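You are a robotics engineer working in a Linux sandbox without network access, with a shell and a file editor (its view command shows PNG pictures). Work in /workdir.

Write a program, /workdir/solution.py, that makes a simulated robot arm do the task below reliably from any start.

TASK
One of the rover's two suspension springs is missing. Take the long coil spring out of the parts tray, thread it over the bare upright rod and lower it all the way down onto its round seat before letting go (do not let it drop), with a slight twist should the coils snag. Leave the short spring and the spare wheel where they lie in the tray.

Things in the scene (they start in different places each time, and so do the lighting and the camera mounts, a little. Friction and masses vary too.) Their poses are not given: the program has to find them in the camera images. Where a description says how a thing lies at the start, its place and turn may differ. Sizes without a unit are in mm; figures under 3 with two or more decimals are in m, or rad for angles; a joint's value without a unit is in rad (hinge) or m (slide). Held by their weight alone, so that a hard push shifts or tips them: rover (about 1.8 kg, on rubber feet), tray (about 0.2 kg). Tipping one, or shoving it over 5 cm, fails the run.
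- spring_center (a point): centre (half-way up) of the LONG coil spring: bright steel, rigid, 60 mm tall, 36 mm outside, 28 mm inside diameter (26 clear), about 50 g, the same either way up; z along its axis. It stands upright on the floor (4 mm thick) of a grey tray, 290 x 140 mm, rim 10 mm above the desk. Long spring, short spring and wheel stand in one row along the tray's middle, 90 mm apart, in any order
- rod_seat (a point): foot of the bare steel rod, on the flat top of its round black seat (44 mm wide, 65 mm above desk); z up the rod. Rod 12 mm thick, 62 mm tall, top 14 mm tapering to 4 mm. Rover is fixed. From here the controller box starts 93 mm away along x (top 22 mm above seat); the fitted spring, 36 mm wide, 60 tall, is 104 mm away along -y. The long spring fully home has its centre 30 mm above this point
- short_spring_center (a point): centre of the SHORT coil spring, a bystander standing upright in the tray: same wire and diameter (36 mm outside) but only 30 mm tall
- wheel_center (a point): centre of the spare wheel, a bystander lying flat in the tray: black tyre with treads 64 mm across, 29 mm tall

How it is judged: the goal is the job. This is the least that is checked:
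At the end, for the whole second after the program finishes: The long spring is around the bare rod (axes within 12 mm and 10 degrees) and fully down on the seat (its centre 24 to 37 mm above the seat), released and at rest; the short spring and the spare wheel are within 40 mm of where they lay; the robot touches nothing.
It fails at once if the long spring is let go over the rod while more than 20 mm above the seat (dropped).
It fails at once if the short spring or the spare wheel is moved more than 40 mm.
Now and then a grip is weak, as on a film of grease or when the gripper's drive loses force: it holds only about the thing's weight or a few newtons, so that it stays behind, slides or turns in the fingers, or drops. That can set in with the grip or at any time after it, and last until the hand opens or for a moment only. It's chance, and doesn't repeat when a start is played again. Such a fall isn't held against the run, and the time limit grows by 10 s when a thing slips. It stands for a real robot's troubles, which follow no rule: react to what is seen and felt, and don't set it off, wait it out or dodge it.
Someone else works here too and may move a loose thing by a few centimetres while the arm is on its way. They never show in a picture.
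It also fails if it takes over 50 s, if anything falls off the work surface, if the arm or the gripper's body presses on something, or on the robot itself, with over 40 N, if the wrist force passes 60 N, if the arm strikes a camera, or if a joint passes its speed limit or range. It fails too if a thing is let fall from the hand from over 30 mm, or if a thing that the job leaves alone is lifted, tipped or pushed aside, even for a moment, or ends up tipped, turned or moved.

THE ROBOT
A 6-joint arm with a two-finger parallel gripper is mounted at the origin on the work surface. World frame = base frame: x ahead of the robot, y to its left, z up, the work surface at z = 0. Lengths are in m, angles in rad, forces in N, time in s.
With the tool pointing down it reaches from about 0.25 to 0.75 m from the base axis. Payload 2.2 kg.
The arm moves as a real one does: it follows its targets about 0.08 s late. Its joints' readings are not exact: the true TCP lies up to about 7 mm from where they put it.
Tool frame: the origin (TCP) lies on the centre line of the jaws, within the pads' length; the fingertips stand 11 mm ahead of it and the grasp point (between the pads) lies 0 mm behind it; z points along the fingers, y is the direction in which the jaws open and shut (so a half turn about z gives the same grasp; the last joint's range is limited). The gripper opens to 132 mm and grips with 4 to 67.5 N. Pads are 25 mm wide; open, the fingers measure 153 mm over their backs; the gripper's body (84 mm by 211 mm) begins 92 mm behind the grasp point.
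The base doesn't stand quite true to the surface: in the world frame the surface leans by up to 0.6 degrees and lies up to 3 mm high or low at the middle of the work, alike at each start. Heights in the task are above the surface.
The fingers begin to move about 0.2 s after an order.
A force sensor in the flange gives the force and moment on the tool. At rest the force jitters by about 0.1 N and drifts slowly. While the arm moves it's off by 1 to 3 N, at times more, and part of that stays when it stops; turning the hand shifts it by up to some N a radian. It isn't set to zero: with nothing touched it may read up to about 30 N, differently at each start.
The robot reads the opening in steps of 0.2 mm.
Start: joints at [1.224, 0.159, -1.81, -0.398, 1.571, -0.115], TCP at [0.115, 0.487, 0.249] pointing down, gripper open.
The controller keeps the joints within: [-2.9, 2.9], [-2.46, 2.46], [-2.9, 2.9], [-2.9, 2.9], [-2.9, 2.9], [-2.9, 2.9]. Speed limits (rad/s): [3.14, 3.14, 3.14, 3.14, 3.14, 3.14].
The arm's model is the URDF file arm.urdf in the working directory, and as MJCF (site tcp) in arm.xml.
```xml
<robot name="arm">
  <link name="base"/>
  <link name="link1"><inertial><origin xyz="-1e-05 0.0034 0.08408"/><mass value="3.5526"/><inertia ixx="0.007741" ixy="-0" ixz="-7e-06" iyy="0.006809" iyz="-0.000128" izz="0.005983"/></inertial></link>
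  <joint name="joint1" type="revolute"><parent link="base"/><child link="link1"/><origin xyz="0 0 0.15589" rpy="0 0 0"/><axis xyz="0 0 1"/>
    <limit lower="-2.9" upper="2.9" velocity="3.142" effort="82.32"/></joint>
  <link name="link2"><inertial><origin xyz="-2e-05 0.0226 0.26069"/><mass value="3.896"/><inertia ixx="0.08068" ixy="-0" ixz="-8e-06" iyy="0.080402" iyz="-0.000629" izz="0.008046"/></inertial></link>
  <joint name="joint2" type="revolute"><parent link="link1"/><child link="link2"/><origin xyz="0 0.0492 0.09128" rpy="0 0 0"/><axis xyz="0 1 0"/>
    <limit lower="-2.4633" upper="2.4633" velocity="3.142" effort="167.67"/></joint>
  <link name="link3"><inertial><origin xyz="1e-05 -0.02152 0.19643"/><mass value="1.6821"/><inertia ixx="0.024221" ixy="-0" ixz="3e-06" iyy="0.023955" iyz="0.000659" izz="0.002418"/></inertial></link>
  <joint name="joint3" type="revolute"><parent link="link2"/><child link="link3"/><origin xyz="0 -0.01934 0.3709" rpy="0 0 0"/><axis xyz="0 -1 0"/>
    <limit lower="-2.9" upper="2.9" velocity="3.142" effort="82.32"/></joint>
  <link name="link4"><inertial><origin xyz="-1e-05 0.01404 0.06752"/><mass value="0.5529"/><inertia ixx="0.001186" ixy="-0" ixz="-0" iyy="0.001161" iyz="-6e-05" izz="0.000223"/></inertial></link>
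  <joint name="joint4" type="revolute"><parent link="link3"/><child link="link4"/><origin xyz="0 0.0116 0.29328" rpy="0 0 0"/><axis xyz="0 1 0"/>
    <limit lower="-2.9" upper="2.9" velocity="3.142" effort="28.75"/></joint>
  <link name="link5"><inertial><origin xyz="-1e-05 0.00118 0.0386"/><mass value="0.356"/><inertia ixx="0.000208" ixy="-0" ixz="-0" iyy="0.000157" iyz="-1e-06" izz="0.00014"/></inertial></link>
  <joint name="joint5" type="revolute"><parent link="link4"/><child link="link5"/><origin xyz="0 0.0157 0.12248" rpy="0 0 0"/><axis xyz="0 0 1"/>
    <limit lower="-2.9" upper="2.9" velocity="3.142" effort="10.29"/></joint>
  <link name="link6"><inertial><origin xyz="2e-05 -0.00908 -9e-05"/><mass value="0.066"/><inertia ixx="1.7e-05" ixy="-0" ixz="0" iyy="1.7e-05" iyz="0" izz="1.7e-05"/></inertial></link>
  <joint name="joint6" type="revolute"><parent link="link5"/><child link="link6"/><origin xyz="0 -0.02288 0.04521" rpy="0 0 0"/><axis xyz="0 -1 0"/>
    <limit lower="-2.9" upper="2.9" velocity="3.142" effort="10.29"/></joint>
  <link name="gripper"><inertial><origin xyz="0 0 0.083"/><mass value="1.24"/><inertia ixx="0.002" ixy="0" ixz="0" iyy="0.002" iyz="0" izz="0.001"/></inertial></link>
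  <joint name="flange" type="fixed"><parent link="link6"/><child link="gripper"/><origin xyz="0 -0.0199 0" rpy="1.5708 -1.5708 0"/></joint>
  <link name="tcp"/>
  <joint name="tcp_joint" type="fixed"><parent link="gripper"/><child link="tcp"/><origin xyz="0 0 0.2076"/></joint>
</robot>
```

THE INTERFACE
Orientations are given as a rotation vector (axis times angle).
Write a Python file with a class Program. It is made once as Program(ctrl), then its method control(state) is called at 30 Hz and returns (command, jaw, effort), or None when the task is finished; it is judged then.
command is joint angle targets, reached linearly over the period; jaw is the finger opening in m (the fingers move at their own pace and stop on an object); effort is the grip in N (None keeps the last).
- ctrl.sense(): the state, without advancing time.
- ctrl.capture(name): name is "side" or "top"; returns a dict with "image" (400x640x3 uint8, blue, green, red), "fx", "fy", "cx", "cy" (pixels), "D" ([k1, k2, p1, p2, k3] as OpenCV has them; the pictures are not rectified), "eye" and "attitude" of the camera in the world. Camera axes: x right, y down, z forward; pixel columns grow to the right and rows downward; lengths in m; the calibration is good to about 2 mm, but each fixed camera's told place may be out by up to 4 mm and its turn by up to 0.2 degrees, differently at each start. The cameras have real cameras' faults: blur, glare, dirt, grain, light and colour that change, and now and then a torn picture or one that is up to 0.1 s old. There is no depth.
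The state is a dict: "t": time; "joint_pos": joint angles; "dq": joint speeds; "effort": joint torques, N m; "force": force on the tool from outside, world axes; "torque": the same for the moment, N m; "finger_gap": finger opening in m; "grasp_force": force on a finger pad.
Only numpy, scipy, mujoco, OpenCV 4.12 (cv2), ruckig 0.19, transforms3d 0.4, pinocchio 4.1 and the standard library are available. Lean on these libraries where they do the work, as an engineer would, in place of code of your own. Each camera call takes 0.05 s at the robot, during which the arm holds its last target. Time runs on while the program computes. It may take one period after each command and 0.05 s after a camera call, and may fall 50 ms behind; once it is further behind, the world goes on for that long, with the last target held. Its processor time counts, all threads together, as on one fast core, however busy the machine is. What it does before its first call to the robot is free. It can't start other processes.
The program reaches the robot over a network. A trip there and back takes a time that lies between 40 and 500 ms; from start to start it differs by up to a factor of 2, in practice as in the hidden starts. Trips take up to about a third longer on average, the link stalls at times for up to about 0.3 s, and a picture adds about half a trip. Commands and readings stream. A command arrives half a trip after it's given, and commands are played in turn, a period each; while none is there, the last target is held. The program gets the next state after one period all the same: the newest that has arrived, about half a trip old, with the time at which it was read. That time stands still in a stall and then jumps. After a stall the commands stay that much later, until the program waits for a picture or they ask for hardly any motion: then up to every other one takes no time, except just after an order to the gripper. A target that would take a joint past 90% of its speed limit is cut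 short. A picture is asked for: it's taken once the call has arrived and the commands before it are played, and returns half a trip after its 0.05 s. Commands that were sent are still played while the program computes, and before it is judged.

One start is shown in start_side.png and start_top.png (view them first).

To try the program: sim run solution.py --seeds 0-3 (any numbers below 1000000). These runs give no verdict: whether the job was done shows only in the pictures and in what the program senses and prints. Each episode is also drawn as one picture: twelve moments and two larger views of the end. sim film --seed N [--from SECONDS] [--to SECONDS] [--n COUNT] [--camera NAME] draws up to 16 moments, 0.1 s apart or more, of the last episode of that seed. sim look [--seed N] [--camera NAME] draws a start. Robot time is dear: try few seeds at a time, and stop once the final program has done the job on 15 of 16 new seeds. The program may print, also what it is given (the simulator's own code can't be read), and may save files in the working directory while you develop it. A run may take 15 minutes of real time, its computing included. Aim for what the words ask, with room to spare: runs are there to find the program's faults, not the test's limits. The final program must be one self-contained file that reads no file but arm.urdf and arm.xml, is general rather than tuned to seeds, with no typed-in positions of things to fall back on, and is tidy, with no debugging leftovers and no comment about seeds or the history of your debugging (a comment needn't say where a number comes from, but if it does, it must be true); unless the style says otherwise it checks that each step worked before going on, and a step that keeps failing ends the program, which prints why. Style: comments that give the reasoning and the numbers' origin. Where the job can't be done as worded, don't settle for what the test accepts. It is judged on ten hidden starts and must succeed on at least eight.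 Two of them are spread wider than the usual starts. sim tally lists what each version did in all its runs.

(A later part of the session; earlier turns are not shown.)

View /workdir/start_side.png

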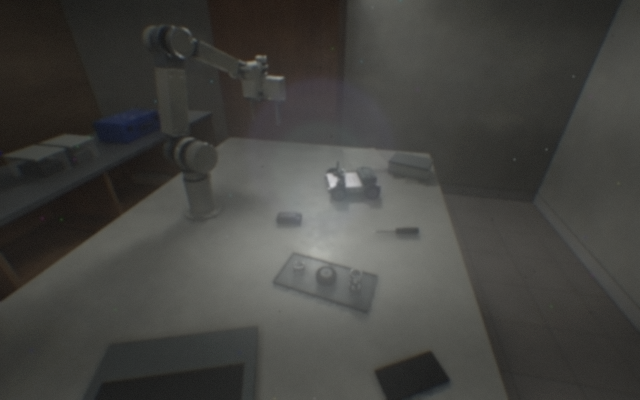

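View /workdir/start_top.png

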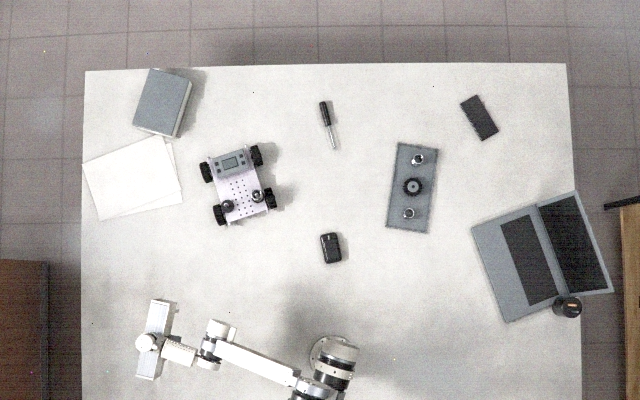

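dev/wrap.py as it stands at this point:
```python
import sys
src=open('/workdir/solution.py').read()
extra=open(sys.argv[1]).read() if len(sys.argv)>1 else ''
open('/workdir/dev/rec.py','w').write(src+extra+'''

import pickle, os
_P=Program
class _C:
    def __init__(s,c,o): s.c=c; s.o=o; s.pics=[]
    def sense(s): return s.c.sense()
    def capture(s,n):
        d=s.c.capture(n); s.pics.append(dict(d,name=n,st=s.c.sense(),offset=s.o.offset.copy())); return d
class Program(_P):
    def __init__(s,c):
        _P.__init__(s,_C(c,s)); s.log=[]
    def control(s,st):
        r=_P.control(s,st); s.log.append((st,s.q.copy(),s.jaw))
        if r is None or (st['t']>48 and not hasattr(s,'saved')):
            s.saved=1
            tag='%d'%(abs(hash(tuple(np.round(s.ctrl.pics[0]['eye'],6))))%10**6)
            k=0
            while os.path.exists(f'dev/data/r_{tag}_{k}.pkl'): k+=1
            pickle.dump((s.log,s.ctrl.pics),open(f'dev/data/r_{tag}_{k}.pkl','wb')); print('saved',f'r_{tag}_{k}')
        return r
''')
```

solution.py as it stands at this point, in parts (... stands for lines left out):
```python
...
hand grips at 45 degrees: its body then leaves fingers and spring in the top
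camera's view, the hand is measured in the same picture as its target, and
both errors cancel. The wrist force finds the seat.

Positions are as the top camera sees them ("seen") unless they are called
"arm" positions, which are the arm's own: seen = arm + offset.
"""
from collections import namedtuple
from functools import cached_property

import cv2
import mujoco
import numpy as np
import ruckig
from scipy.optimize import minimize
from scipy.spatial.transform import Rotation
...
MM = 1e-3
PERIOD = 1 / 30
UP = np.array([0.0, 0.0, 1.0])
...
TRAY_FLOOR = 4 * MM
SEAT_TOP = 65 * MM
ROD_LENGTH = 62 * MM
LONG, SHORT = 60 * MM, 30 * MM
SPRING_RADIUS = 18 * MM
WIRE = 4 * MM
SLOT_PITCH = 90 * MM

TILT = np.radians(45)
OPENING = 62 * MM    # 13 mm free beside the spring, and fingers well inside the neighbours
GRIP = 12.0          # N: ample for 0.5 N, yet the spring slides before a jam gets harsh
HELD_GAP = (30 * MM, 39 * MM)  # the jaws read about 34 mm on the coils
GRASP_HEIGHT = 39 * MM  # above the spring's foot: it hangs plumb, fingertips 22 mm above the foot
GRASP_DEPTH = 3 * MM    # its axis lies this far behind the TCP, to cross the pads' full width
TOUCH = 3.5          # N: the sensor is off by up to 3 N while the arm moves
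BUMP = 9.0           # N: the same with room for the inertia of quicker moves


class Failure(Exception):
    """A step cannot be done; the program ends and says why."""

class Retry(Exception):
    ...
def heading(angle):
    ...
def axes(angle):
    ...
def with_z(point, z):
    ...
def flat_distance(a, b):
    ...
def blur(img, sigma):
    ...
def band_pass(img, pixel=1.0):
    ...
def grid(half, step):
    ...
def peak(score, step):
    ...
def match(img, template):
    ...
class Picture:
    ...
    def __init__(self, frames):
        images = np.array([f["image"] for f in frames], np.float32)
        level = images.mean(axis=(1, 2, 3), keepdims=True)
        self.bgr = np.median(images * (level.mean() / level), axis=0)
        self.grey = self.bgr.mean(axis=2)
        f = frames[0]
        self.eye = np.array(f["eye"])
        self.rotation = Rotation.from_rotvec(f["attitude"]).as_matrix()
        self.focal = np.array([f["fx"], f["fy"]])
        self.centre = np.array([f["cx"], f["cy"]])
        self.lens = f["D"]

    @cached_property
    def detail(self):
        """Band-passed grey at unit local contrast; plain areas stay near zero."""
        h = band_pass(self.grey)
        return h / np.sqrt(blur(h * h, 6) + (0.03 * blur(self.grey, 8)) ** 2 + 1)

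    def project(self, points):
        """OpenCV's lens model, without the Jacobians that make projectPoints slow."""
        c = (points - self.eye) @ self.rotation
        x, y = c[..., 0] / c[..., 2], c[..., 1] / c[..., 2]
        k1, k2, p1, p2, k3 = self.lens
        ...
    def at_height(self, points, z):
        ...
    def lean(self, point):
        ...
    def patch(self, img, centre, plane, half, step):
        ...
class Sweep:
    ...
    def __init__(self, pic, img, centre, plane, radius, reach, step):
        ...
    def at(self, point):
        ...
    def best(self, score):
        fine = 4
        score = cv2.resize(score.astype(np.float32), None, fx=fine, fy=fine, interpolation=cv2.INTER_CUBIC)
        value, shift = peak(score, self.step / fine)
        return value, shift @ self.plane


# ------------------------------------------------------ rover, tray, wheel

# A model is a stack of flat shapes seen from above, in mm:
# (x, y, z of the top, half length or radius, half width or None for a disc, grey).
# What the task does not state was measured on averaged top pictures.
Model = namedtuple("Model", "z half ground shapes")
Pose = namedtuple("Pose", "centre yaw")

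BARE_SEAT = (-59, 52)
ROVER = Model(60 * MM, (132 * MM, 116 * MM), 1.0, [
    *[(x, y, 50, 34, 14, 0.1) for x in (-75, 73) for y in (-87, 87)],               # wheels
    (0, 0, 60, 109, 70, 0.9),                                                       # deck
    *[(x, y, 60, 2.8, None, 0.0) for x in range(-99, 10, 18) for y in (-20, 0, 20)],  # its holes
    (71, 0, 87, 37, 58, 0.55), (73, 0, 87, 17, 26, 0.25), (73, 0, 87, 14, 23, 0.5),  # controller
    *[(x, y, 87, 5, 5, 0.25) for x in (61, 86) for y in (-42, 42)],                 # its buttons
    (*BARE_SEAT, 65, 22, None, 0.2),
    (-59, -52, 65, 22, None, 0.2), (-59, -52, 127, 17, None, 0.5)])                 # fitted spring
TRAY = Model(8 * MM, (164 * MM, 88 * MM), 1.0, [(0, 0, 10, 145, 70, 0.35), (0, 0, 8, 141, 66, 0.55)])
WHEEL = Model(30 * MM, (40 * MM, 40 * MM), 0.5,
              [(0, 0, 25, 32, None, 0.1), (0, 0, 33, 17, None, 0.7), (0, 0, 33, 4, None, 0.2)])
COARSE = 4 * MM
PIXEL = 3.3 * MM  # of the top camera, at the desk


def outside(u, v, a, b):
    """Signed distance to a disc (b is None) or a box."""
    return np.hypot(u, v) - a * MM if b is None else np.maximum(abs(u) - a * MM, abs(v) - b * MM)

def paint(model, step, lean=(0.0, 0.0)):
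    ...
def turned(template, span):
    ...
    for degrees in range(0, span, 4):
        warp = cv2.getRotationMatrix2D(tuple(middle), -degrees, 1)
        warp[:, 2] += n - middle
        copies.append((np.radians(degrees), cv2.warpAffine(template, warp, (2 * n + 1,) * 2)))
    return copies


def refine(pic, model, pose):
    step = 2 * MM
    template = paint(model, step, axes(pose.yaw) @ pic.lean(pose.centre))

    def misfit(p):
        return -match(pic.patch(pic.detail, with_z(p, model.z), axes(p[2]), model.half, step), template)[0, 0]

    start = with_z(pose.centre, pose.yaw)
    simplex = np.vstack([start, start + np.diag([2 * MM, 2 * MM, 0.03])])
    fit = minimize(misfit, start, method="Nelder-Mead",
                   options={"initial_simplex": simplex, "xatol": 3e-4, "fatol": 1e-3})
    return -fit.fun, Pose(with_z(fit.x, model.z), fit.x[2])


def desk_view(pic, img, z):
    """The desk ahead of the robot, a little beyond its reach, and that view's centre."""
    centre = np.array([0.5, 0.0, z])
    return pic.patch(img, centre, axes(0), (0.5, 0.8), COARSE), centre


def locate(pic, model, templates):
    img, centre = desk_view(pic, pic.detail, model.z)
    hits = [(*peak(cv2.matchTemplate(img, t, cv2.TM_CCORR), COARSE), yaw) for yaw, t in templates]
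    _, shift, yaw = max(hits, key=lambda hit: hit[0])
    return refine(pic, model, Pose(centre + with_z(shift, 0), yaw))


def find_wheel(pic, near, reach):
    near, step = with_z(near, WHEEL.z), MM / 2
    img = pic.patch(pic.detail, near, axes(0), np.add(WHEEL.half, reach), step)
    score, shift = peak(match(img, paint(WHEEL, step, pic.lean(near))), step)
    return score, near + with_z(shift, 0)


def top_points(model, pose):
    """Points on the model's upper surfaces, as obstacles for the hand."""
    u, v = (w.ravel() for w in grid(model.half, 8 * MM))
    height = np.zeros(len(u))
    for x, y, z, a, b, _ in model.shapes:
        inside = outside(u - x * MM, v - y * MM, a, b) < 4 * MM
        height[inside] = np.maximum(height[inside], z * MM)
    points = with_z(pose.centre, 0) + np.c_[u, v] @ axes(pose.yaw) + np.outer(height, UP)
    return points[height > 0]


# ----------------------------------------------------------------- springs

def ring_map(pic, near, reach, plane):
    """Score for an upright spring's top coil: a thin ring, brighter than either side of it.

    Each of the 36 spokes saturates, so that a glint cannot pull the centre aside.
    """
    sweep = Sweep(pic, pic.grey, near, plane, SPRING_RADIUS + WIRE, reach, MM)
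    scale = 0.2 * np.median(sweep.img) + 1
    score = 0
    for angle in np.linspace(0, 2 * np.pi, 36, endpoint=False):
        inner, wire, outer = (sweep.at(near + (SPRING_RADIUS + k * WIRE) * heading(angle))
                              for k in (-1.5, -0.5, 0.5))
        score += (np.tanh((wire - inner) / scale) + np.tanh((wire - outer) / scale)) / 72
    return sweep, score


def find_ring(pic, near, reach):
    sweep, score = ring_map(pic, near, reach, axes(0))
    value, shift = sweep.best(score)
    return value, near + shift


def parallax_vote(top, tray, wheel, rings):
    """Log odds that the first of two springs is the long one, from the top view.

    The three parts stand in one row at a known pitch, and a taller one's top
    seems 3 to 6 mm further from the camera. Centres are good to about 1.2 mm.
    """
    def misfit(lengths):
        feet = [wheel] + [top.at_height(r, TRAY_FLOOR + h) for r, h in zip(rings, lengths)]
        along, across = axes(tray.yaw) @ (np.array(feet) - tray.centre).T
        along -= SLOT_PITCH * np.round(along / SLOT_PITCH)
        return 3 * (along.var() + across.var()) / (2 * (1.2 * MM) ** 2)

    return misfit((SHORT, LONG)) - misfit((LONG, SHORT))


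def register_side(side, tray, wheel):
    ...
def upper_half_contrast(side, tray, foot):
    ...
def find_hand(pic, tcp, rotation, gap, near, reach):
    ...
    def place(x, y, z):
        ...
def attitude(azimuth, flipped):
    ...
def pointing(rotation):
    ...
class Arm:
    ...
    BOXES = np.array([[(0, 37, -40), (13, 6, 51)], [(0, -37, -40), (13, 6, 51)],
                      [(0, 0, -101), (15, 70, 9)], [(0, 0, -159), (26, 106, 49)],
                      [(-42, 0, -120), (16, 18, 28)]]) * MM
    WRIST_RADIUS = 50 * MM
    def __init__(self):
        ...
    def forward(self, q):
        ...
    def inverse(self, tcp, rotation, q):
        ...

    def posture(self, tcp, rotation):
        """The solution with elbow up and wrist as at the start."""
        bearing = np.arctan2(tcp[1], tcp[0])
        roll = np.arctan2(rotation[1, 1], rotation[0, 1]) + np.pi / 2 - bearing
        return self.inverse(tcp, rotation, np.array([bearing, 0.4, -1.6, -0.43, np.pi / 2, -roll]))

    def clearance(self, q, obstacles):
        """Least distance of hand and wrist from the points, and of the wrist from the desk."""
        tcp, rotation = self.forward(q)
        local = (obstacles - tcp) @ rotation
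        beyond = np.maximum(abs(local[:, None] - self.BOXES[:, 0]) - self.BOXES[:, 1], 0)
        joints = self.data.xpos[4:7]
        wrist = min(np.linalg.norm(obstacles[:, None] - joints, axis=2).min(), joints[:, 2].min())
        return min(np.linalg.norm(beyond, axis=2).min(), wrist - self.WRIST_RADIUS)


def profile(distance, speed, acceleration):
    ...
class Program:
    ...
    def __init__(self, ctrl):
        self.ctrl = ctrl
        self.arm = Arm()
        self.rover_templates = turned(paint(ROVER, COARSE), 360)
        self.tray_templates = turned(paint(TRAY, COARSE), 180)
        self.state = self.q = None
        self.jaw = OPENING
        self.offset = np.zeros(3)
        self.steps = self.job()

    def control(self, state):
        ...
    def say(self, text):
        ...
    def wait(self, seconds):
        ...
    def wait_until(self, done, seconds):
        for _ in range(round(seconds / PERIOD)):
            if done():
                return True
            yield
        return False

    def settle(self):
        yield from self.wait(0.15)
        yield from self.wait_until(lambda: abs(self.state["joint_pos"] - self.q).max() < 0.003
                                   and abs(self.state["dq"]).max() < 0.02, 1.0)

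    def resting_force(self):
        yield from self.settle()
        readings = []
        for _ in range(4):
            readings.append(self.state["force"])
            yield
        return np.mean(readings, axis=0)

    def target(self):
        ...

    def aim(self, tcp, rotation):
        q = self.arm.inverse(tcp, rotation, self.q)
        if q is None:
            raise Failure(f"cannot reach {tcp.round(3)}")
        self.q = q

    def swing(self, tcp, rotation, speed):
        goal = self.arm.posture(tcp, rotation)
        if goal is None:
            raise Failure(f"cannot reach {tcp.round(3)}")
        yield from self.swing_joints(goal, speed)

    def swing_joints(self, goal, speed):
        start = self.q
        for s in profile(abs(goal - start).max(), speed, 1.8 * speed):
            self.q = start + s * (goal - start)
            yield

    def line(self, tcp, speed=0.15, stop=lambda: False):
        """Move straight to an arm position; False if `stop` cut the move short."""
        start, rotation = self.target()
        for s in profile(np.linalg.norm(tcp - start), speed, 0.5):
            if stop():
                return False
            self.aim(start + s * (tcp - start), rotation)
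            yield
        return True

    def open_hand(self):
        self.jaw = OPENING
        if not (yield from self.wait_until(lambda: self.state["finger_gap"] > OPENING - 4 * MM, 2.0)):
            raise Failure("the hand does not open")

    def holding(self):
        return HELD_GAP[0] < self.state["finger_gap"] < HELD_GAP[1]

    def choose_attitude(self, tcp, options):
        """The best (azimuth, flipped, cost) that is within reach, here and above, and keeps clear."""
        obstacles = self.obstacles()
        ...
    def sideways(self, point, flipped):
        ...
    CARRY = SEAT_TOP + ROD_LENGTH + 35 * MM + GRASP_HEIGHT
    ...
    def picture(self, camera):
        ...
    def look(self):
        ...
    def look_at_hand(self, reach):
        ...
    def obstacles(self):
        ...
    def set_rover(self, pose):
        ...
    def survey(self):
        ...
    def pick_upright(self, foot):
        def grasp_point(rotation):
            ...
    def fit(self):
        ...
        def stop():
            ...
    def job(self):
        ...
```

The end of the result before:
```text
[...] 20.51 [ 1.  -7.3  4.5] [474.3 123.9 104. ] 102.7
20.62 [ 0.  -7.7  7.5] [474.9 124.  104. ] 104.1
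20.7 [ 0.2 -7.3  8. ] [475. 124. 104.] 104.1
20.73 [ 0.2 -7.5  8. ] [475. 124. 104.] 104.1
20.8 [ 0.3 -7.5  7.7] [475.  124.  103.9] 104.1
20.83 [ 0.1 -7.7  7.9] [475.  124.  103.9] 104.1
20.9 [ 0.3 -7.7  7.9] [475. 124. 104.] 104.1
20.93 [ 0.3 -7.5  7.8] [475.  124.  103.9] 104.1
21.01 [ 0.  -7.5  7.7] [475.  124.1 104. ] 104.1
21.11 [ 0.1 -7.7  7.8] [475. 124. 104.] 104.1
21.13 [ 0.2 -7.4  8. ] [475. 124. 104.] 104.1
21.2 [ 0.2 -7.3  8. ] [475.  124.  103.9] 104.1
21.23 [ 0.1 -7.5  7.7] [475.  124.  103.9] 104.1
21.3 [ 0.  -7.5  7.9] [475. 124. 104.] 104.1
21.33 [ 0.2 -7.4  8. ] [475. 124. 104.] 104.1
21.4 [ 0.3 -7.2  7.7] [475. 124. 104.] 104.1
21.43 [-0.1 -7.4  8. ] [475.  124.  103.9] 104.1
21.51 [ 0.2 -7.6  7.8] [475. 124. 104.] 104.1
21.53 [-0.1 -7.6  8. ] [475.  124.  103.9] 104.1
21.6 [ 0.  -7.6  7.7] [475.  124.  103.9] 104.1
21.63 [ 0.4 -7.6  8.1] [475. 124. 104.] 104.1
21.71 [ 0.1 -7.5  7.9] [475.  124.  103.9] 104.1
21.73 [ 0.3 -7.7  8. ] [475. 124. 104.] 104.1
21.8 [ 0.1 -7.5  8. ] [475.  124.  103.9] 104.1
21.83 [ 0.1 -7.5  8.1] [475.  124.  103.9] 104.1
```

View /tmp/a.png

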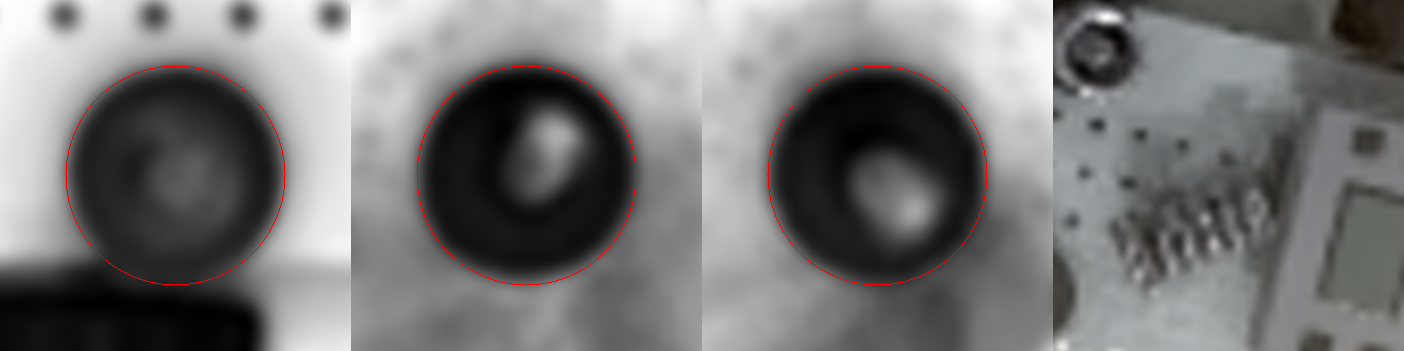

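```bash
cd /workdir; python - <<'E'
s=open('solution.py').read()

# ---- tracking
a=s.index("def refine(");b=s.index("def desk_view(")
s=s[:a]+'''def refine(pic, model, template, pose):
    """The pose nearby that correlates best with the template, where the arm hides nothing."""
    def misfit(p):
        img, clear = cv2.split(pic.patch(pic.unhidden, with_z(p, pose.centre[2]), axes(p[2]), model.half, FINE))
        return -np.sum(img * template) / np.sqrt(np.sum(img * img) * np.sum(clear * template ** 2) + 1e-6)

    start = with_z(pose.centre, pose.yaw)
    simplex = np.vstack([start, start + np.diag([FINE, FINE, 0.03])])
    fit = minimize(misfit, start, method="Nelder-Mead",
                   options={"initial_simplex": simplex, "xatol": 3e-4, "fatol": 1e-3})
    return -fit.fun, Pose(with_z(fit.x, pose.centre[2]), fit.x[2])


'''+s[b:]
s=s.replace('''    return refine(pic, model, Pose(centre + with_z(shift, 0), yaw))
''','''    centre = centre + with_z(shift, 0)
    return refine(pic, model, paint(model, FINE, axes(yaw) @ pic.lean(centre)), Pose(centre, yaw))


class Tracked:
    """A thing that someone may move, followed by how it looked when it was found."""

    def __init__(self, pic, model, pose):
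        self.model, self.found, self.pose = model, pose, pose
        self.template = pic.patch(pic.detail, pose.centre, axes(pose.yaw), model.half, FINE)

    def update(self, pic):
        """False, with the pose left as it was, if the picture does not show it."""
        hits = []
        for yaw in self.pose.yaw + np.radians(np.arange(-12, 13, 4)):
            half = np.add(self.model.half, MOVED)
            img, clear = cv2.split(pic.patch(pic.unhidden, self.pose.centre, axes(yaw), half, FINE))
            product, power, expected = (cv2.matchTemplate(a, b, cv2.TM_CCORR) for a, b in (
                (img, self.template), (img * img, np.ones_like(self.template)), (clear, self.template ** 2)))
            score, shift = peak(product / np.sqrt(abs(power * expected) + 1), FINE)
            hits.append((score, Pose(self.pose.centre + shift @ axes(yaw), yaw)))
        score, pose = refine(pic, self.model, self.template, max(hits, key=lambda hit: hit[0])[1])
        print("   track", round(score, 2), ((pose.centre - self.pose.centre) / MM).round(1), round(np.degrees(pose.yaw - self.pose.yaw), 1))
        if score > 0.4:
            self.pose = pose
        return score > 0.4

    def carry(self, point, before):
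        """Where a point that lay on it at pose `before` is now."""
        return with_z(self.pose.centre + axes(before.yaw) @ (point - before.centre) @ axes(self.pose.yaw), point[2])
''')
s=s.replace("COARSE = 4 * MM\n","""LYING = Model(0.0, (36 * MM, 24 * MM), 1.0, [(0, 0, 0, 30, 18, 0.0)])
COARSE, FINE = 4 * MM, 2 * MM
MOVED = 50 * MM   # how far to search for a thing moved by "a few centimetres"
""")
s=s.replace('''        self.lens = f["D"]
''','''        self.lens = f["D"]
        self.clear = np.ones_like(self.grey)

    def hide(self, hulls):
        """Mark what these convex bodies cover, with two pixels to spare."""
        for points in hulls:
            cv2.fillConvexPoly(self.clear, cv2.convexHull(np.round(self.project(points)).astype(np.int32)), 0)
        self.clear = cv2.erode(self.clear, np.ones((5, 5)))

    @cached_property
    def unhidden(self):
        return cv2.merge([self.detail * self.clear, self.clear])
''')
s=s.replace('''    def clearance(self, q''','''    def hulls(self, q):
        """Convex bodies that together cover hand, spring and arm."""
        tcp, rotation = self.forward(q)
        corners = np.array(list(itertools.product((-1, 1), repeat=3)))
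        boxes = [tcp + (centre + half * corners) @ rotation.T for centre, half in self.BOXES]
        jaws = tcp + (np.array([0, 0, -35]) + np.array([20, 32, 55]) * corners) * MM @ rotation.T
        joints = [p + self.WRIST_RADIUS * corners for p in self.data.xpos[2:]]
        return [jaws, *boxes, *(np.vstack(pair) for pair in zip(joints, joints[1:]))]

    def clearance(self, q''')
s=s.replace("from collections import","import itertools\nfrom collections import")

s=s.replace('''def parallax_vote(''','''def novelty(pic, first, things):
    """Map of detail that the first picture does not explain, even with the things' moves."""
    z = 30 * MM
    now, centre = desk_view(pic, pic.detail, z, FINE)
    changes = [now, now - desk_view(first, first.detail, z, FINE)[0]]
    for thing in things:
        turn = thing.found.yaw - thing.pose.yaw
        was = thing.found.centre + axes(0) @ (centre - thing.pose.centre) @ axes(turn)
        changes.append(now - first.patch(first.detail, with_z(was, z), axes(turn), DESK, FINE))
    return np.sqrt(np.min([blur(c * c, 1.5) for c in changes], axis=0)), centre


def parallax_vote(''')
s=s.replace('''def desk_view(pic, img, z):''','''def desk_view(pic, img, z, step):''').replace("(0.5, 0.8), COARSE), centre","DESK, step), centre").replace("desk_view(pic, pic.detail, model.z)","desk_view(pic, pic.detail, model.z, COARSE)")
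s=s.replace("COARSE, FINE =","DESK = (0.5, 0.8)  # half size of the area searched\nCOARSE, FINE =")
a=s.index("def ring_map(");b=s.index("def novelty(")
s=s[:a]+'''def find_ring(pic, near, reach, avoid=()):
    """Score and centre of an upright spring's top coil: a thin ring, brighter than either side.

    Each of the 36 spokes saturates, so that a glint cannot pull the centre aside.
    `avoid` lists (point, distance) of other round things.
    """
    sweep = Sweep(pic, pic.grey, near, axes(0), SPRING_RADIUS + WIRE, reach, MM)
    scale = 0.2 * np.median(sweep.img) + 1
    score = 0
    for angle in np.linspace(0, 2 * np.pi, 36, endpoint=False):
        inner, wire, outer = (sweep.at(near + (SPRING_RADIUS + k * WIRE) * heading(angle))
                              for k in (-1.5, -0.5, 0.5))
        score += (np.tanh((wire - inner) / scale) + np.tanh((wire - outer) / scale)) / 72
    u, v = grid((reach, reach), MM)
    score[np.hypot(u, v) > 8 * MM] *= 0.7  # in doubt, it is where it was
    for point, distance in avoid:
        x, y, _ = pic.at_height(point, near[2]) - near
        score[np.hypot(u - x, v - y) < distance] = 0
    value, shift = sweep.best(score)
    return value, near + shift


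'''+s[b:]

a=s.index("    def line(self");b=s.index("    def open_hand")
s=s[:a]+'''    def line(self, tcp, speed=0.15, stop=lambda: False, twist=0.0):
        """Move straight to an arm position, twisting about the vertical; False if `stop` cut it short."""
        start, rotation = self.target()
        for s in profile(max(np.linalg.norm(tcp - start), 0.2 * abs(twist)), speed, 0.5):
            if stop():
                return False
            self.aim(start + s * (tcp - start), Rotation.from_rotvec(s * twist * UP).as_matrix() @ rotation)
            yield
        return True

    def feel(self, tcp, speed, rest, limit):
        """Move until the force has changed by `limit`; return that change, or None if it never did.

        The readings are about 0.3 s behind the commands, so the arm is then taken
        back to where the force was read, and half a millimetre more.
        """
        def stop():
            return np.linalg.norm(self.state["force"] - rest) > limit or self.lost()

        direction = tcp - self.target()[0]
        if (yield from self.line(tcp, speed, stop)):
            yield from self.wait_until(lambda: stop() or self.arrived(), 1.0)
        self.check_hold()
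        if not stop():
            return None
        push = self.state["force"] - rest
        direction /= np.linalg.norm(direction) + 1e-9
        here = self.target()[0]
        overrun = (here - self.arm.forward(self.state["joint_pos"])[0]) @ direction
        yield from self.line(here - (overrun + 0.5 * MM) * direction)
        return push

    def travel(self, tcp, rotation, speed):
        """Straight up to the carrying height, then across to above an arm position."""
        here = self.target()[0]
        if here[2] < CARRY:
            yield from self.line(with_z(here, CARRY), 0.15, self.lost)
        self.check_hold()
        goal = self.arm.posture(with_z(tcp, CARRY), rotation)
        if goal is None:
            raise Failure(f"cannot reach {tcp.round(3)}")
        yield from self.swing(goal, speed)
        self.check_hold()

'''+s[b:]
a=s.index("    def swing(self");b=s.index("    def swing_joints")
s=s[:a]+s[b:].replace("def swing_joints","def swing",1)
a=s.index("    def settle(self");b=s.index("    def resting_force")
s=s[:a]+'''    def arrived(self):
        # Joint friction leaves up to about 0.003 rad between target and reading.
        return abs(self.state["joint_pos"] - self.q).max() < 0.004 and abs(self.state["dq"]).max() < 0.015

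    def settle(self):
        yield from self.wait(0.1)
        yield from self.wait_until(self.arrived, 0.8)

'''+s[b:]
a=s.index("    def holding(self");
s=s[:a]+'''    def gap_fits(self):
        return HELD_GAP[0] < self.state["finger_gap"] < HELD_GAP[1]

    def lost(self):
        return self.held is not None and not self.gap_fits()

    def check_hold(self):
        if self.lost():
            raise Retry("the spring slipped out of the fingers")

    def choose_attitude(self, options):
        """Of the (seen TCP, attitude, cost), the best that is within reach and keeps clear.

        Room up to 15 mm is worth having, as heights are uncertain by about 10 mm.
        """
        obstacles = self.obstacles()
        rated = []
        for tcp, rotation, cost in options:
            q = self.arm.posture(tcp, rotation)
            above = with_z(tcp - STANDOFF * pointing(rotation), CARRY)
            if q is not None and self.arm.posture(above, rotation) is not None:
                room = self.arm.clearance(q, obstacles)
                if room > 2 * MM:
                    rated.append((cost + max(0, 15 * MM - room) / (5 * MM), rotation))
        if not rated:
            raise Failure(f"no way for the hand to get at {options[0][0].round(3)}")
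        return min(rated, key=lambda option: option[0])[1]

    def upright_attitude(self, foot, flipped):
        """About square to the arm's plane, where the wrist alone gives the tilt.

        The hand leans away from the top camera at the rod, where the view matters
        most, and to the same side elsewhere, which saves turning it on the way.
        """
        side = np.sign(self.rover.found.centre[1] - self.first.eye[1])
        square = np.arctan2(foot[1], foot[0]) - side * np.pi / 2
        return self.choose_attitude([(foot + GRASP_HEIGHT * UP, attitude(square + turn, flipped), abs(turn))
                                     for turn in np.radians(np.arange(-180, 180, 15))])

    # -- looking

    def picture(self, camera):
        return Picture([self.ctrl.capture(camera) for _ in range(3)])

    def look(self):
        """A top picture with the arm at rest; measures the offset and marks what the arm hides."""
        for _ in range(2):
            yield from self.settle()
            pic = self.picture("top")
            self.state = self.ctrl.sense()
            self.check_hold()
            tcp, rotation = self.arm.forward(self.state["joint_pos"])
            # The first search covers both errors; later ones only how the arm's varies.
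            reach = 12 * MM if self.offset.any() else 24 * MM
            score, offset = find_hand(pic, tcp, rotation, self.state["finger_gap"], self.offset, reach)
            self.say(f"hand {score:.2f} {(offset / MM).round(1)}")
            if score > 1.2:
                self.offset = offset
                pic.hide([hull + offset for hull in self.arm.hulls(self.state["joint_pos"])])
                return pic
        raise Failure("cannot make out the hand in the top picture")

    def seat(self):
        pose = self.rover.pose
        return with_z(pose.centre + np.array(BARE_SEAT) * MM @ axes(pose.yaw), SEAT_TOP)

    def obstacles(self):
        disc = np.array([r * heading(a) for r in (0.5, 1) for a in np.linspace(0, 2 * np.pi, 24)])
        return np.vstack([top_points(ROVER, self.rover.pose),
                          self.seat() + ROD_LENGTH * UP + 6 * MM * disc,
                          with_z(self.wheel, 33 * MM) + 32 * MM * disc,
                          self.short + SPRING_RADIUS * disc])

    def follow_tray(self, pic):
        """Update the tray and the two bystanders; return the tray's previous pose."""
        before = self.tray.pose
        self.tray.update(pic)
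        self.wheel, self.short = (self.tray.carry(p, before) for p in (self.wheel, self.short))
        score, wheel = find_wheel(pic, self.wheel, MOVED)
        if score > 0.6:
            self.wheel = wheel
        return before

    def survey(self):
        """Find rover, tray and parts; return the long spring's foot."""
        for _ in range(3):
            self.first = top = self.picture("top")
            side = self.picture("side")
            rover_score, rover = locate(top, ROVER, self.rover_templates)
            tray_score, tray = locate(top, TRAY, self.tray_templates)
            slots = [tray.centre + k * SLOT_PITCH * heading(tray.yaw) for k in (-1, 0, 1)]
            wheel_score, self.wheel = max((find_wheel(top, s, 12 * MM) for s in slots), key=lambda w: w[0])
            rings = [find_ring(top, with_z(slot, 50 * MM), 15 * MM)[1]
                     for slot in slots if flat_distance(slot, self.wheel) > SLOT_PITCH / 2]
            self.say(f"rover {rover_score:.2f} tray {tray_score:.2f} wheel {wheel_score:.2f}")
            if min(rover_score, tray_score, wheel_score) < 0.35:
                why = "cannot make out the rover, the tray and the wheel"
                continue
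            register_side(side, tray, self.wheel)
            first, second = (upper_half_contrast(side, tray, ring) for ring in rings)
            votes = parallax_vote(top, tray, self.wheel, rings), 2 * np.log(first / second)
            self.say(f"votes {np.round(votes, 1)}")
            odds = np.clip(votes, -5, 5).sum()
            if abs(odds) < 1:
                why = "cannot tell the long spring from the short one"
                continue
            long, short = rings if odds > 0 else rings[::-1]
            self.short = top.at_height(short, TRAY_FLOOR + SHORT)
            self.rover, self.tray = Tracked(top, ROVER, rover), Tracked(top, TRAY, tray)
            return top.at_height(long, TRAY_FLOOR + LONG) - LONG * UP
        raise Failure(why)

    def follow_upright(self, pic, foot):
        """The standing spring's foot in a new picture."""
        before = self.follow_tray(pic)
        if on_top_of(TRAY, before, foot):
            foot = self.tray.carry(foot, before)
        score, ring = find_ring(pic, foot + LONG * UP, MOVED, [(self.wheel, 45 * MM), (self.short, 32 * MM)])
        self.say(f"ring {score:.2f} moved {((ring - foot) / MM).round(1)}")
        if score < 0.25:
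            raise Retry("the spring is not where it stood")
        score, short = find_ring(pic, self.short, MOVED, [(self.wheel, 45 * MM), (ring, 32 * MM)])
        if score > 0.5:
            self.short = short
        return ring - LONG * UP

    # -- the steps

    def grip(self):
        self.jaw = 0.0
        yield from self.wait_until(lambda: self.state["finger_gap"] < HELD_GAP[1], 1.5)
        yield from self.wait(0.15)
        firm = yield from self.wait_until(lambda: self.state["grasp_force"] > 0.7 * GRIP, 0.5)
        self.say(f"gap {self.state['finger_gap']} {self.state['grasp_force']}")
        if not self.gap_fits():
            raise Retry("the fingers did not close on the spring")
        return firm

    def grip_firmly(self):
        for _ in range(3):
            if (yield from self.grip()):
                return
            self.say("the pads report a weak grip; gripping again")
            yield from self.open_hand()
        raise Failure("the gripper does not reach its force")

    def pick_upright(self, foot):
        def grasp():
            return foot + GRASP_HEIGHT * UP + GRASP_DEPTH * ahead - self.offset

        for _ in range(3):
            rotation = self.upright_attitude(foot, False)
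            ahead = pointing(rotation)
            standoff = STANDOFF * (UP - ahead)
            yield from self.travel(grasp() + standoff, rotation, 1.5)
            yield from self.line(grasp() + standoff, 0.25)
            foot = self.follow_upright((yield from self.look()), foot)
            q = self.arm.posture(grasp() + self.offset, rotation)
            if q is None or self.arm.clearance(q, self.obstacles()) < 2 * MM:
                continue  # something was moved into the way
            rest = self.state["force"]
            yield from self.line(grasp() + standoff)
            bumped = (yield from self.feel(grasp(), 0.08, rest, BUMP)) is not None
            expected, foot = foot, self.follow_upright((yield from self.look()), foot)
            if bumped or flat_distance(expected, foot) > 8 * MM:
                continue
            yield from self.line(grasp())
            yield from self.grip_firmly()
            # The jaws centre the spring between them; along the pads it stays where it stood.
            tcp = self.arm.forward(self.state["joint_pos"])[0] + self.offset
            self.held = rotation.T @ (foot - tcp) * (1, 0, 1)
            self.flipped = False
            return
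        raise Failure("cannot get the fingers around the spring")

    def home_position(self):
        """The arm position at which the held spring would stand on the seat."""
        return self.seat() - self.target()[1] @ self.held - self.offset

    def misalignment(self):
        """Look, and tell how far the held spring's axis is from the rod's."""
        pic = yield from self.look()
        if not self.rover.update(pic):
            raise Failure("cannot make out the rover under the hand")
        miss = flat_distance(self.arm.forward(self.state["joint_pos"])[0], self.home_position())
        self.say(f"miss {miss / MM:.1f}")
        return miss

    def align(self):
        """Bring the spring's foot 15 mm over the rod's tip, on its axis."""
        for _ in range(4):
            miss = yield from self.misalignment()
            here, hover = self.target()[0], self.home_position() + (ROD_LENGTH + 15 * MM) * UP
            rest = self.state["force"]
            yield from self.line(with_z(hover, here[2]))
            if miss < 4 * MM and here[2] < hover[2] + 2 * MM:
                return
            if here[2] > hover[2] + 2 * MM and (yield from self.feel(hover, 0.04, rest, TOUCH)) is not None:
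                return
        raise Failure("cannot hold the spring steady over the rod")

    def lower(self):
        """Thread the spring down until it stands on the seat; False if it will not go."""
        rest = yield from self.resting_force()
        home = self.home_position()
        previous = np.inf
        for twist in np.radians((10, -20, 20, 0)):
            here, push = self.target()[0], None
            if here[2] > home[2] + DOUBT + MM:
                push = yield from self.feel(with_z(here, home[2] + DOUBT), 0.03, rest, TOUCH)
            if push is None:
                # Should a weak grip let the spring ride up, the fingertips find the seat instead.
                push = yield from self.feel(with_z(here, home[2] - 20 * MM - DOUBT), 0.008, rest, TOUCH)
            height = self.target()[0][2] - home[2]
            self.say(f"stopped {height / MM:.1f} {push}")
            if push is None or (yield from self.misalignment()) > 8 * MM:
                return False
            sideways = with_z(push, 0)
            # A spring that has slid down in the fingers meets the seat early, and a twist
            # gains nothing there. One caught on the rod's taper stops at least 48 mm up.
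            stands = height < DOUBT or (height < 48 * MM - DOUBT and previous - height < 2 * MM)
            if stands and push[2] > np.linalg.norm(sideways):
                return True
            if twist:
                self.say("the coils snag; easing off with a twist")
                give = 3 * MM * sideways / max(np.linalg.norm(sideways), 2.0)
                yield from self.line(self.target()[0] + 2 * MM * UP + give, 0.08, twist=twist)
                yield from self.settle()
            previous = height
        return False

    def let_go(self):
        self.held = None
        yield from self.open_hand()
        tcp, rotation = self.target()
        yield from self.line(tcp + 70 * MM * UP - 50 * MM * pointing(rotation))

    def on_rod(self, pic):
        """Around the rod, the spring's top is within its 7 mm of play, give or take 2."""
        self.rover.update(pic)
        score, ring = find_ring(pic, self.seat() + LONG * UP, 12 * MM)
        self.say(f"final ring {score:.2f} {((ring - self.seat()) / MM).round(1)}")
        return score > 0.3 and flat_distance(ring, self.seat()) < 9 * MM

    def fit(self):
        for _ in range(3):
            rotation = self.upright_attitude(self.seat(), self.flipped)
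            yield from self.travel(self.seat() - rotation @ self.held - self.offset, rotation, 0.9)
            yield from self.align()
            aimed_at = self.seat()
            if (yield from self.lower()):
                yield from self.let_go()
                if not self.on_rod((yield from self.look())):
                    raise Retry("the spring is not to be seen on the rod")
                return
            if flat_distance(aimed_at, self.seat()) < 4 * MM:
                raise Failure("stuck")
            self.say("the rover was moved; aiming again")
        raise Failure("the spring does not go down the rod")

    def search(self):
        self.held = None
        yield from self.open_hand()
        here = self.target()[0]
        yield from self.line(with_z(here, max(here[2], CARRY)), 0.25)
        yield from self.swing(self.home, 1.5)
        yield from self.settle()
        pic = self.picture("top")
        raise Failure("lost")

    def job(self):
        self.home = self.q
        try:
            foot = self.survey()
            try:
                yield from self.pick_upright(foot)
                yield from self.fit()
                self.say("done")
            except Retry as why:
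                self.say(why)
                yield from self.search()
        except Failure as why:
            self.say(f"stopped: {why}")
'''
s=s.replace("        self.state = self.q = None\n","        self.state = self.q = None\n        self.held = None  # the spring's foot in the tool frame\n")
s=s.replace('''TOUCH = 3.5 ''','''STANDOFF = 65 * MM      # back and up from the grasp: above the spring, and out of its picture
# TCP height at which the spring's foot passes 35 mm over the rods, even after a slip.
CARRY = SEAT_TOP + ROD_LENGTH + 35 * MM + GRASP_HEIGHT
DOUBT = 14 * MM      # in height, between tray and seat: the desk's lean and the arm's error
TOUCH = 3.0 ''')
s=s.replace('''def top_points(''','''def on_top_of(model, pose, point):
    u, v = axes(pose.yaw) @ (point - pose.centre)
    return any(outside(u - x * MM, v - y * MM, a, b) < 0 for x, y, _, a, b, _ in model.shapes)


def top_points(''')
open('solution.py','w').write(s)
E
python dev/wrap.py; sim run dev/rec.py --seeds 2-5
```

```text
seed 2: ran (31.05 s, 1.36 s of it while the program computed)
  peaks (forces smoothed over 0.04 s; joint_speed as a share of its limit): {'wrist_N': 12.56, 'joint_speed': 0.47}; upsets: ['rover was moved 19 mm at 15.8 s']
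  printed:
      0.0 s  rover 0.68 tray 0.65 wheel 0.83
      0.0 s  votes [15.1  3. ]
      5.8 s  hand 2.46 [ 6.   4.6 -0. ]
       track 0.97 [-0.  -0.2  0. ] -0.0
      5.8 s  ring 0.87 moved [ 0.4  0.1 60. ]
      9.2 s  hand 2.50 [ 8.9  5.2 -0. ]
       track 0.97 [0.  0.2 0. ] 0.1
      9.2 s  ring 0.90 moved [-0.4 -0.4 60. ]
     10.4 s  gap 0.034776 12.00008014566265
     14.7 s  hand 2.55 [10.8  3.2 -0. ]
       track 0.98 [-0. -0.  0.] -0.0
     14.7 s  miss 3.2
     17.1 s  hand 2.76 [10.7  3.1 -0. ]
       track 0.91 [16.5 -9.   0. ] -0.1
     17.1 s  miss 19.1
     19.0 s  hand 2.59 [11.1  3.2 -0. ]
       track 0.9 [0. 0. 0.] 0.0
     19.0 s  miss 0.4
     24.6 s  stopped 0.3 [-0.52390377  0.03760509  5.18604987]
     26.6 s  hand 2.70 [10.8  3.6 -0. ]
       track 0.9 [0.  0.1 0. ] -0.0
     26.6 s  miss 1.3
     29.5 s  hand 2.49 [10.3  3.1 -0. ]
       track 0.84 [-0. -0.  0.] 0.2
     29.5 s  final ring 0.87 [-0.4 -0.4 60. ]
     29.5 s  done
    saved r_230923_1
seed 3: ran (29.47 s, 1.33 s of it while the program computed)
  peaks (forces smoothed over 0.04 s; joint_speed as a share of its limit): {'wrist_N': 9.69, 'joint_speed': 0.48}; upsets: ['rover was moved 25 mm at 3.0 s']
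  printed:
      0.0 s  rover 0.61 tray 0.62 wheel 0.88
      0.0 s  votes [-16.4  -3.4]
      5.8 s  hand 2.71 [ 3.7  0.3 -0. ]
       track 0.96 [0.  0.2 0. ] -0.1
      5.8 s  ring 0.40 moved [-1.1 -0.1 60. ]
      9.2 s  hand 2.47 [ 3.9 -0.4 -0. ]
       track 0.89 [0.2 0.4 0. ] -0.2
      9.2 s  ring 0.36 moved [ 6.6 -2.6 60. ]
     10.4 s  gap 0.034965 12.010964798682835
     14.9 s  hand 3.01 [-1.2  1.  -0. ]
       track 0.91 [-12.4  21.5   0. ] 0.1
     14.9 s  miss 21.4
     17.7 s  hand 2.99 [-1.4  0.5 -0. ]
       track 0.91 [-0.  0.  0.] -0.0
     17.7 s  miss 0.4
     23.2 s  stopped 0.8 [-0.03729482  0.02632771  3.71069721]
     25.0 s  hand 2.87 [-0.8  0.7  0. ]
       track 0.9 [-0.1  0.   0. ] -0.1
     25.0 s  miss 2.2
     27.9 s  hand 2.69 [-1.2  0.6  0. ]
       track 0.89 [-0. -0.  0.] 0.0
     27.9 s  final ring 0.50 [-0.6 -2.6 60. ]
     27.9 s  done
    saved r_336093_1
seed 4: ran (25.59 s, 1.43 s of it while the program computed)
  peaks (forces smoothed over 0.04 s; joint_speed as a share of its limit): {'wrist_N': 8.03, 'joint_speed': 0.48}
  printed:
      0.0 s  rover 0.73 tray 0.61 wheel 0.87
      0.0 s  votes [17.1  2.3]
      5.4 s  hand 2.66 [-3.1  1.8  0. ]
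       track 0.99 [0. 0. 0.] 0.0
      5.4 s  ring 0.92 moved [ 0.4  0.4 60. ]
      8.3 s  hand 2.56 [-3.6  1.5  0. ]
       track 0.98 [-0.2  0.   0. ] 0.1
      8.3 s  ring 0.93 moved [-0.4  0.4 60. ]
      9.2 s  gap 0.034209 11.98606376963653
     12.9 s  hand 2.45 [-2.7  2.9  0. ]
       track 0.99 [0. 0. 0.] 0.0
     12.9 s  miss 1.7
     14.9 s  hand 2.36 [-2.5  2.   0. ]
       track 0.99 [0. 0. 0.] 0.0
     14.9 s  miss 1.2
     20.0 s  stopped 3.6 [-0.66003143  0.3147919   3.09796301]
     21.6 s  hand 2.12 [-2.4  1.9  0. ]
       track 0.99 [-0.  0.  0.] 0.0
     21.6 s  miss 1.3
     24.1 s  hand 2.57 [-3.1  2.7  0. ]
       track 0.93 [0. 0. 0.] 0.0
     24.1 s  final ring 0.85 [ 0.4  0.6 60. ]
     24.1 s  done
    saved r_286252_0
seed 5: ran (27.04 s, 1.32 s of it while the program computed)
  peaks (forces smoothed over 0.04 s; joint_speed as a share of its limit): {'wrist_N': 7.43, 'joint_speed': 0.48}
  printed:
      0.0 s  rover 0.66 tray 0.70 wheel 0.86
      0.0 s  votes [22.1  2.7]
      5.3 s  hand 2.87 [0.9 5.1 0. ]
       track 0.94 [ 0. -0.  0.] 0.0
      5.3 s  ring 0.30 moved [-4.4  3.6 60. ]
      8.3 s  hand 2.67 [1.  6.6 0. ]
       track 0.88 [0.1 0.2 0. ] 0.1
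      8.3 s  ring 0.27 moved [ 2.6 -6.9 60. ]
      9.5 s  gap 0.034965 11.993552445840159
     13.7 s  hand 2.85 [-2.3  5.7  0. ]
       track 0.98 [0. 0. 0.] 0.0
     13.7 s  miss 3.4
     16.0 s  hand 2.83 [-2.3  6.4  0. ]
       track 0.98 [-0.1 -0.   0. ] 0.0
     16.0 s  miss 0.6
     21.4 s  stopped 0.8 [-0.05112713 -1.04515656  3.38965917]
     23.0 s  hand 2.73 [-2.8  6.6 -0. ]
       track 0.96 [0. 0. 0.] 0.0
     23.0 s  miss 0.7
     25.5 s  hand 2.86 [-2.2  6.2 -0. ]
       track 0.95 [ 0.  -0.1  0. ] 0.1
     25.5 s  final ring 0.71 [ 0.6  1.6 60. ]
     25.5 s  done
    saved r_780654_0
seed 2 drawn, picture: /workdir/pics/film_15_2.png
seed 3 drawn, picture: /workdir/pics/film_15_3.png
seed 4 drawn, picture: /workdir/pics/film_15_4.png
seed 5 drawn, picture: /workdir/pics/film_15_5.png
4 run
```

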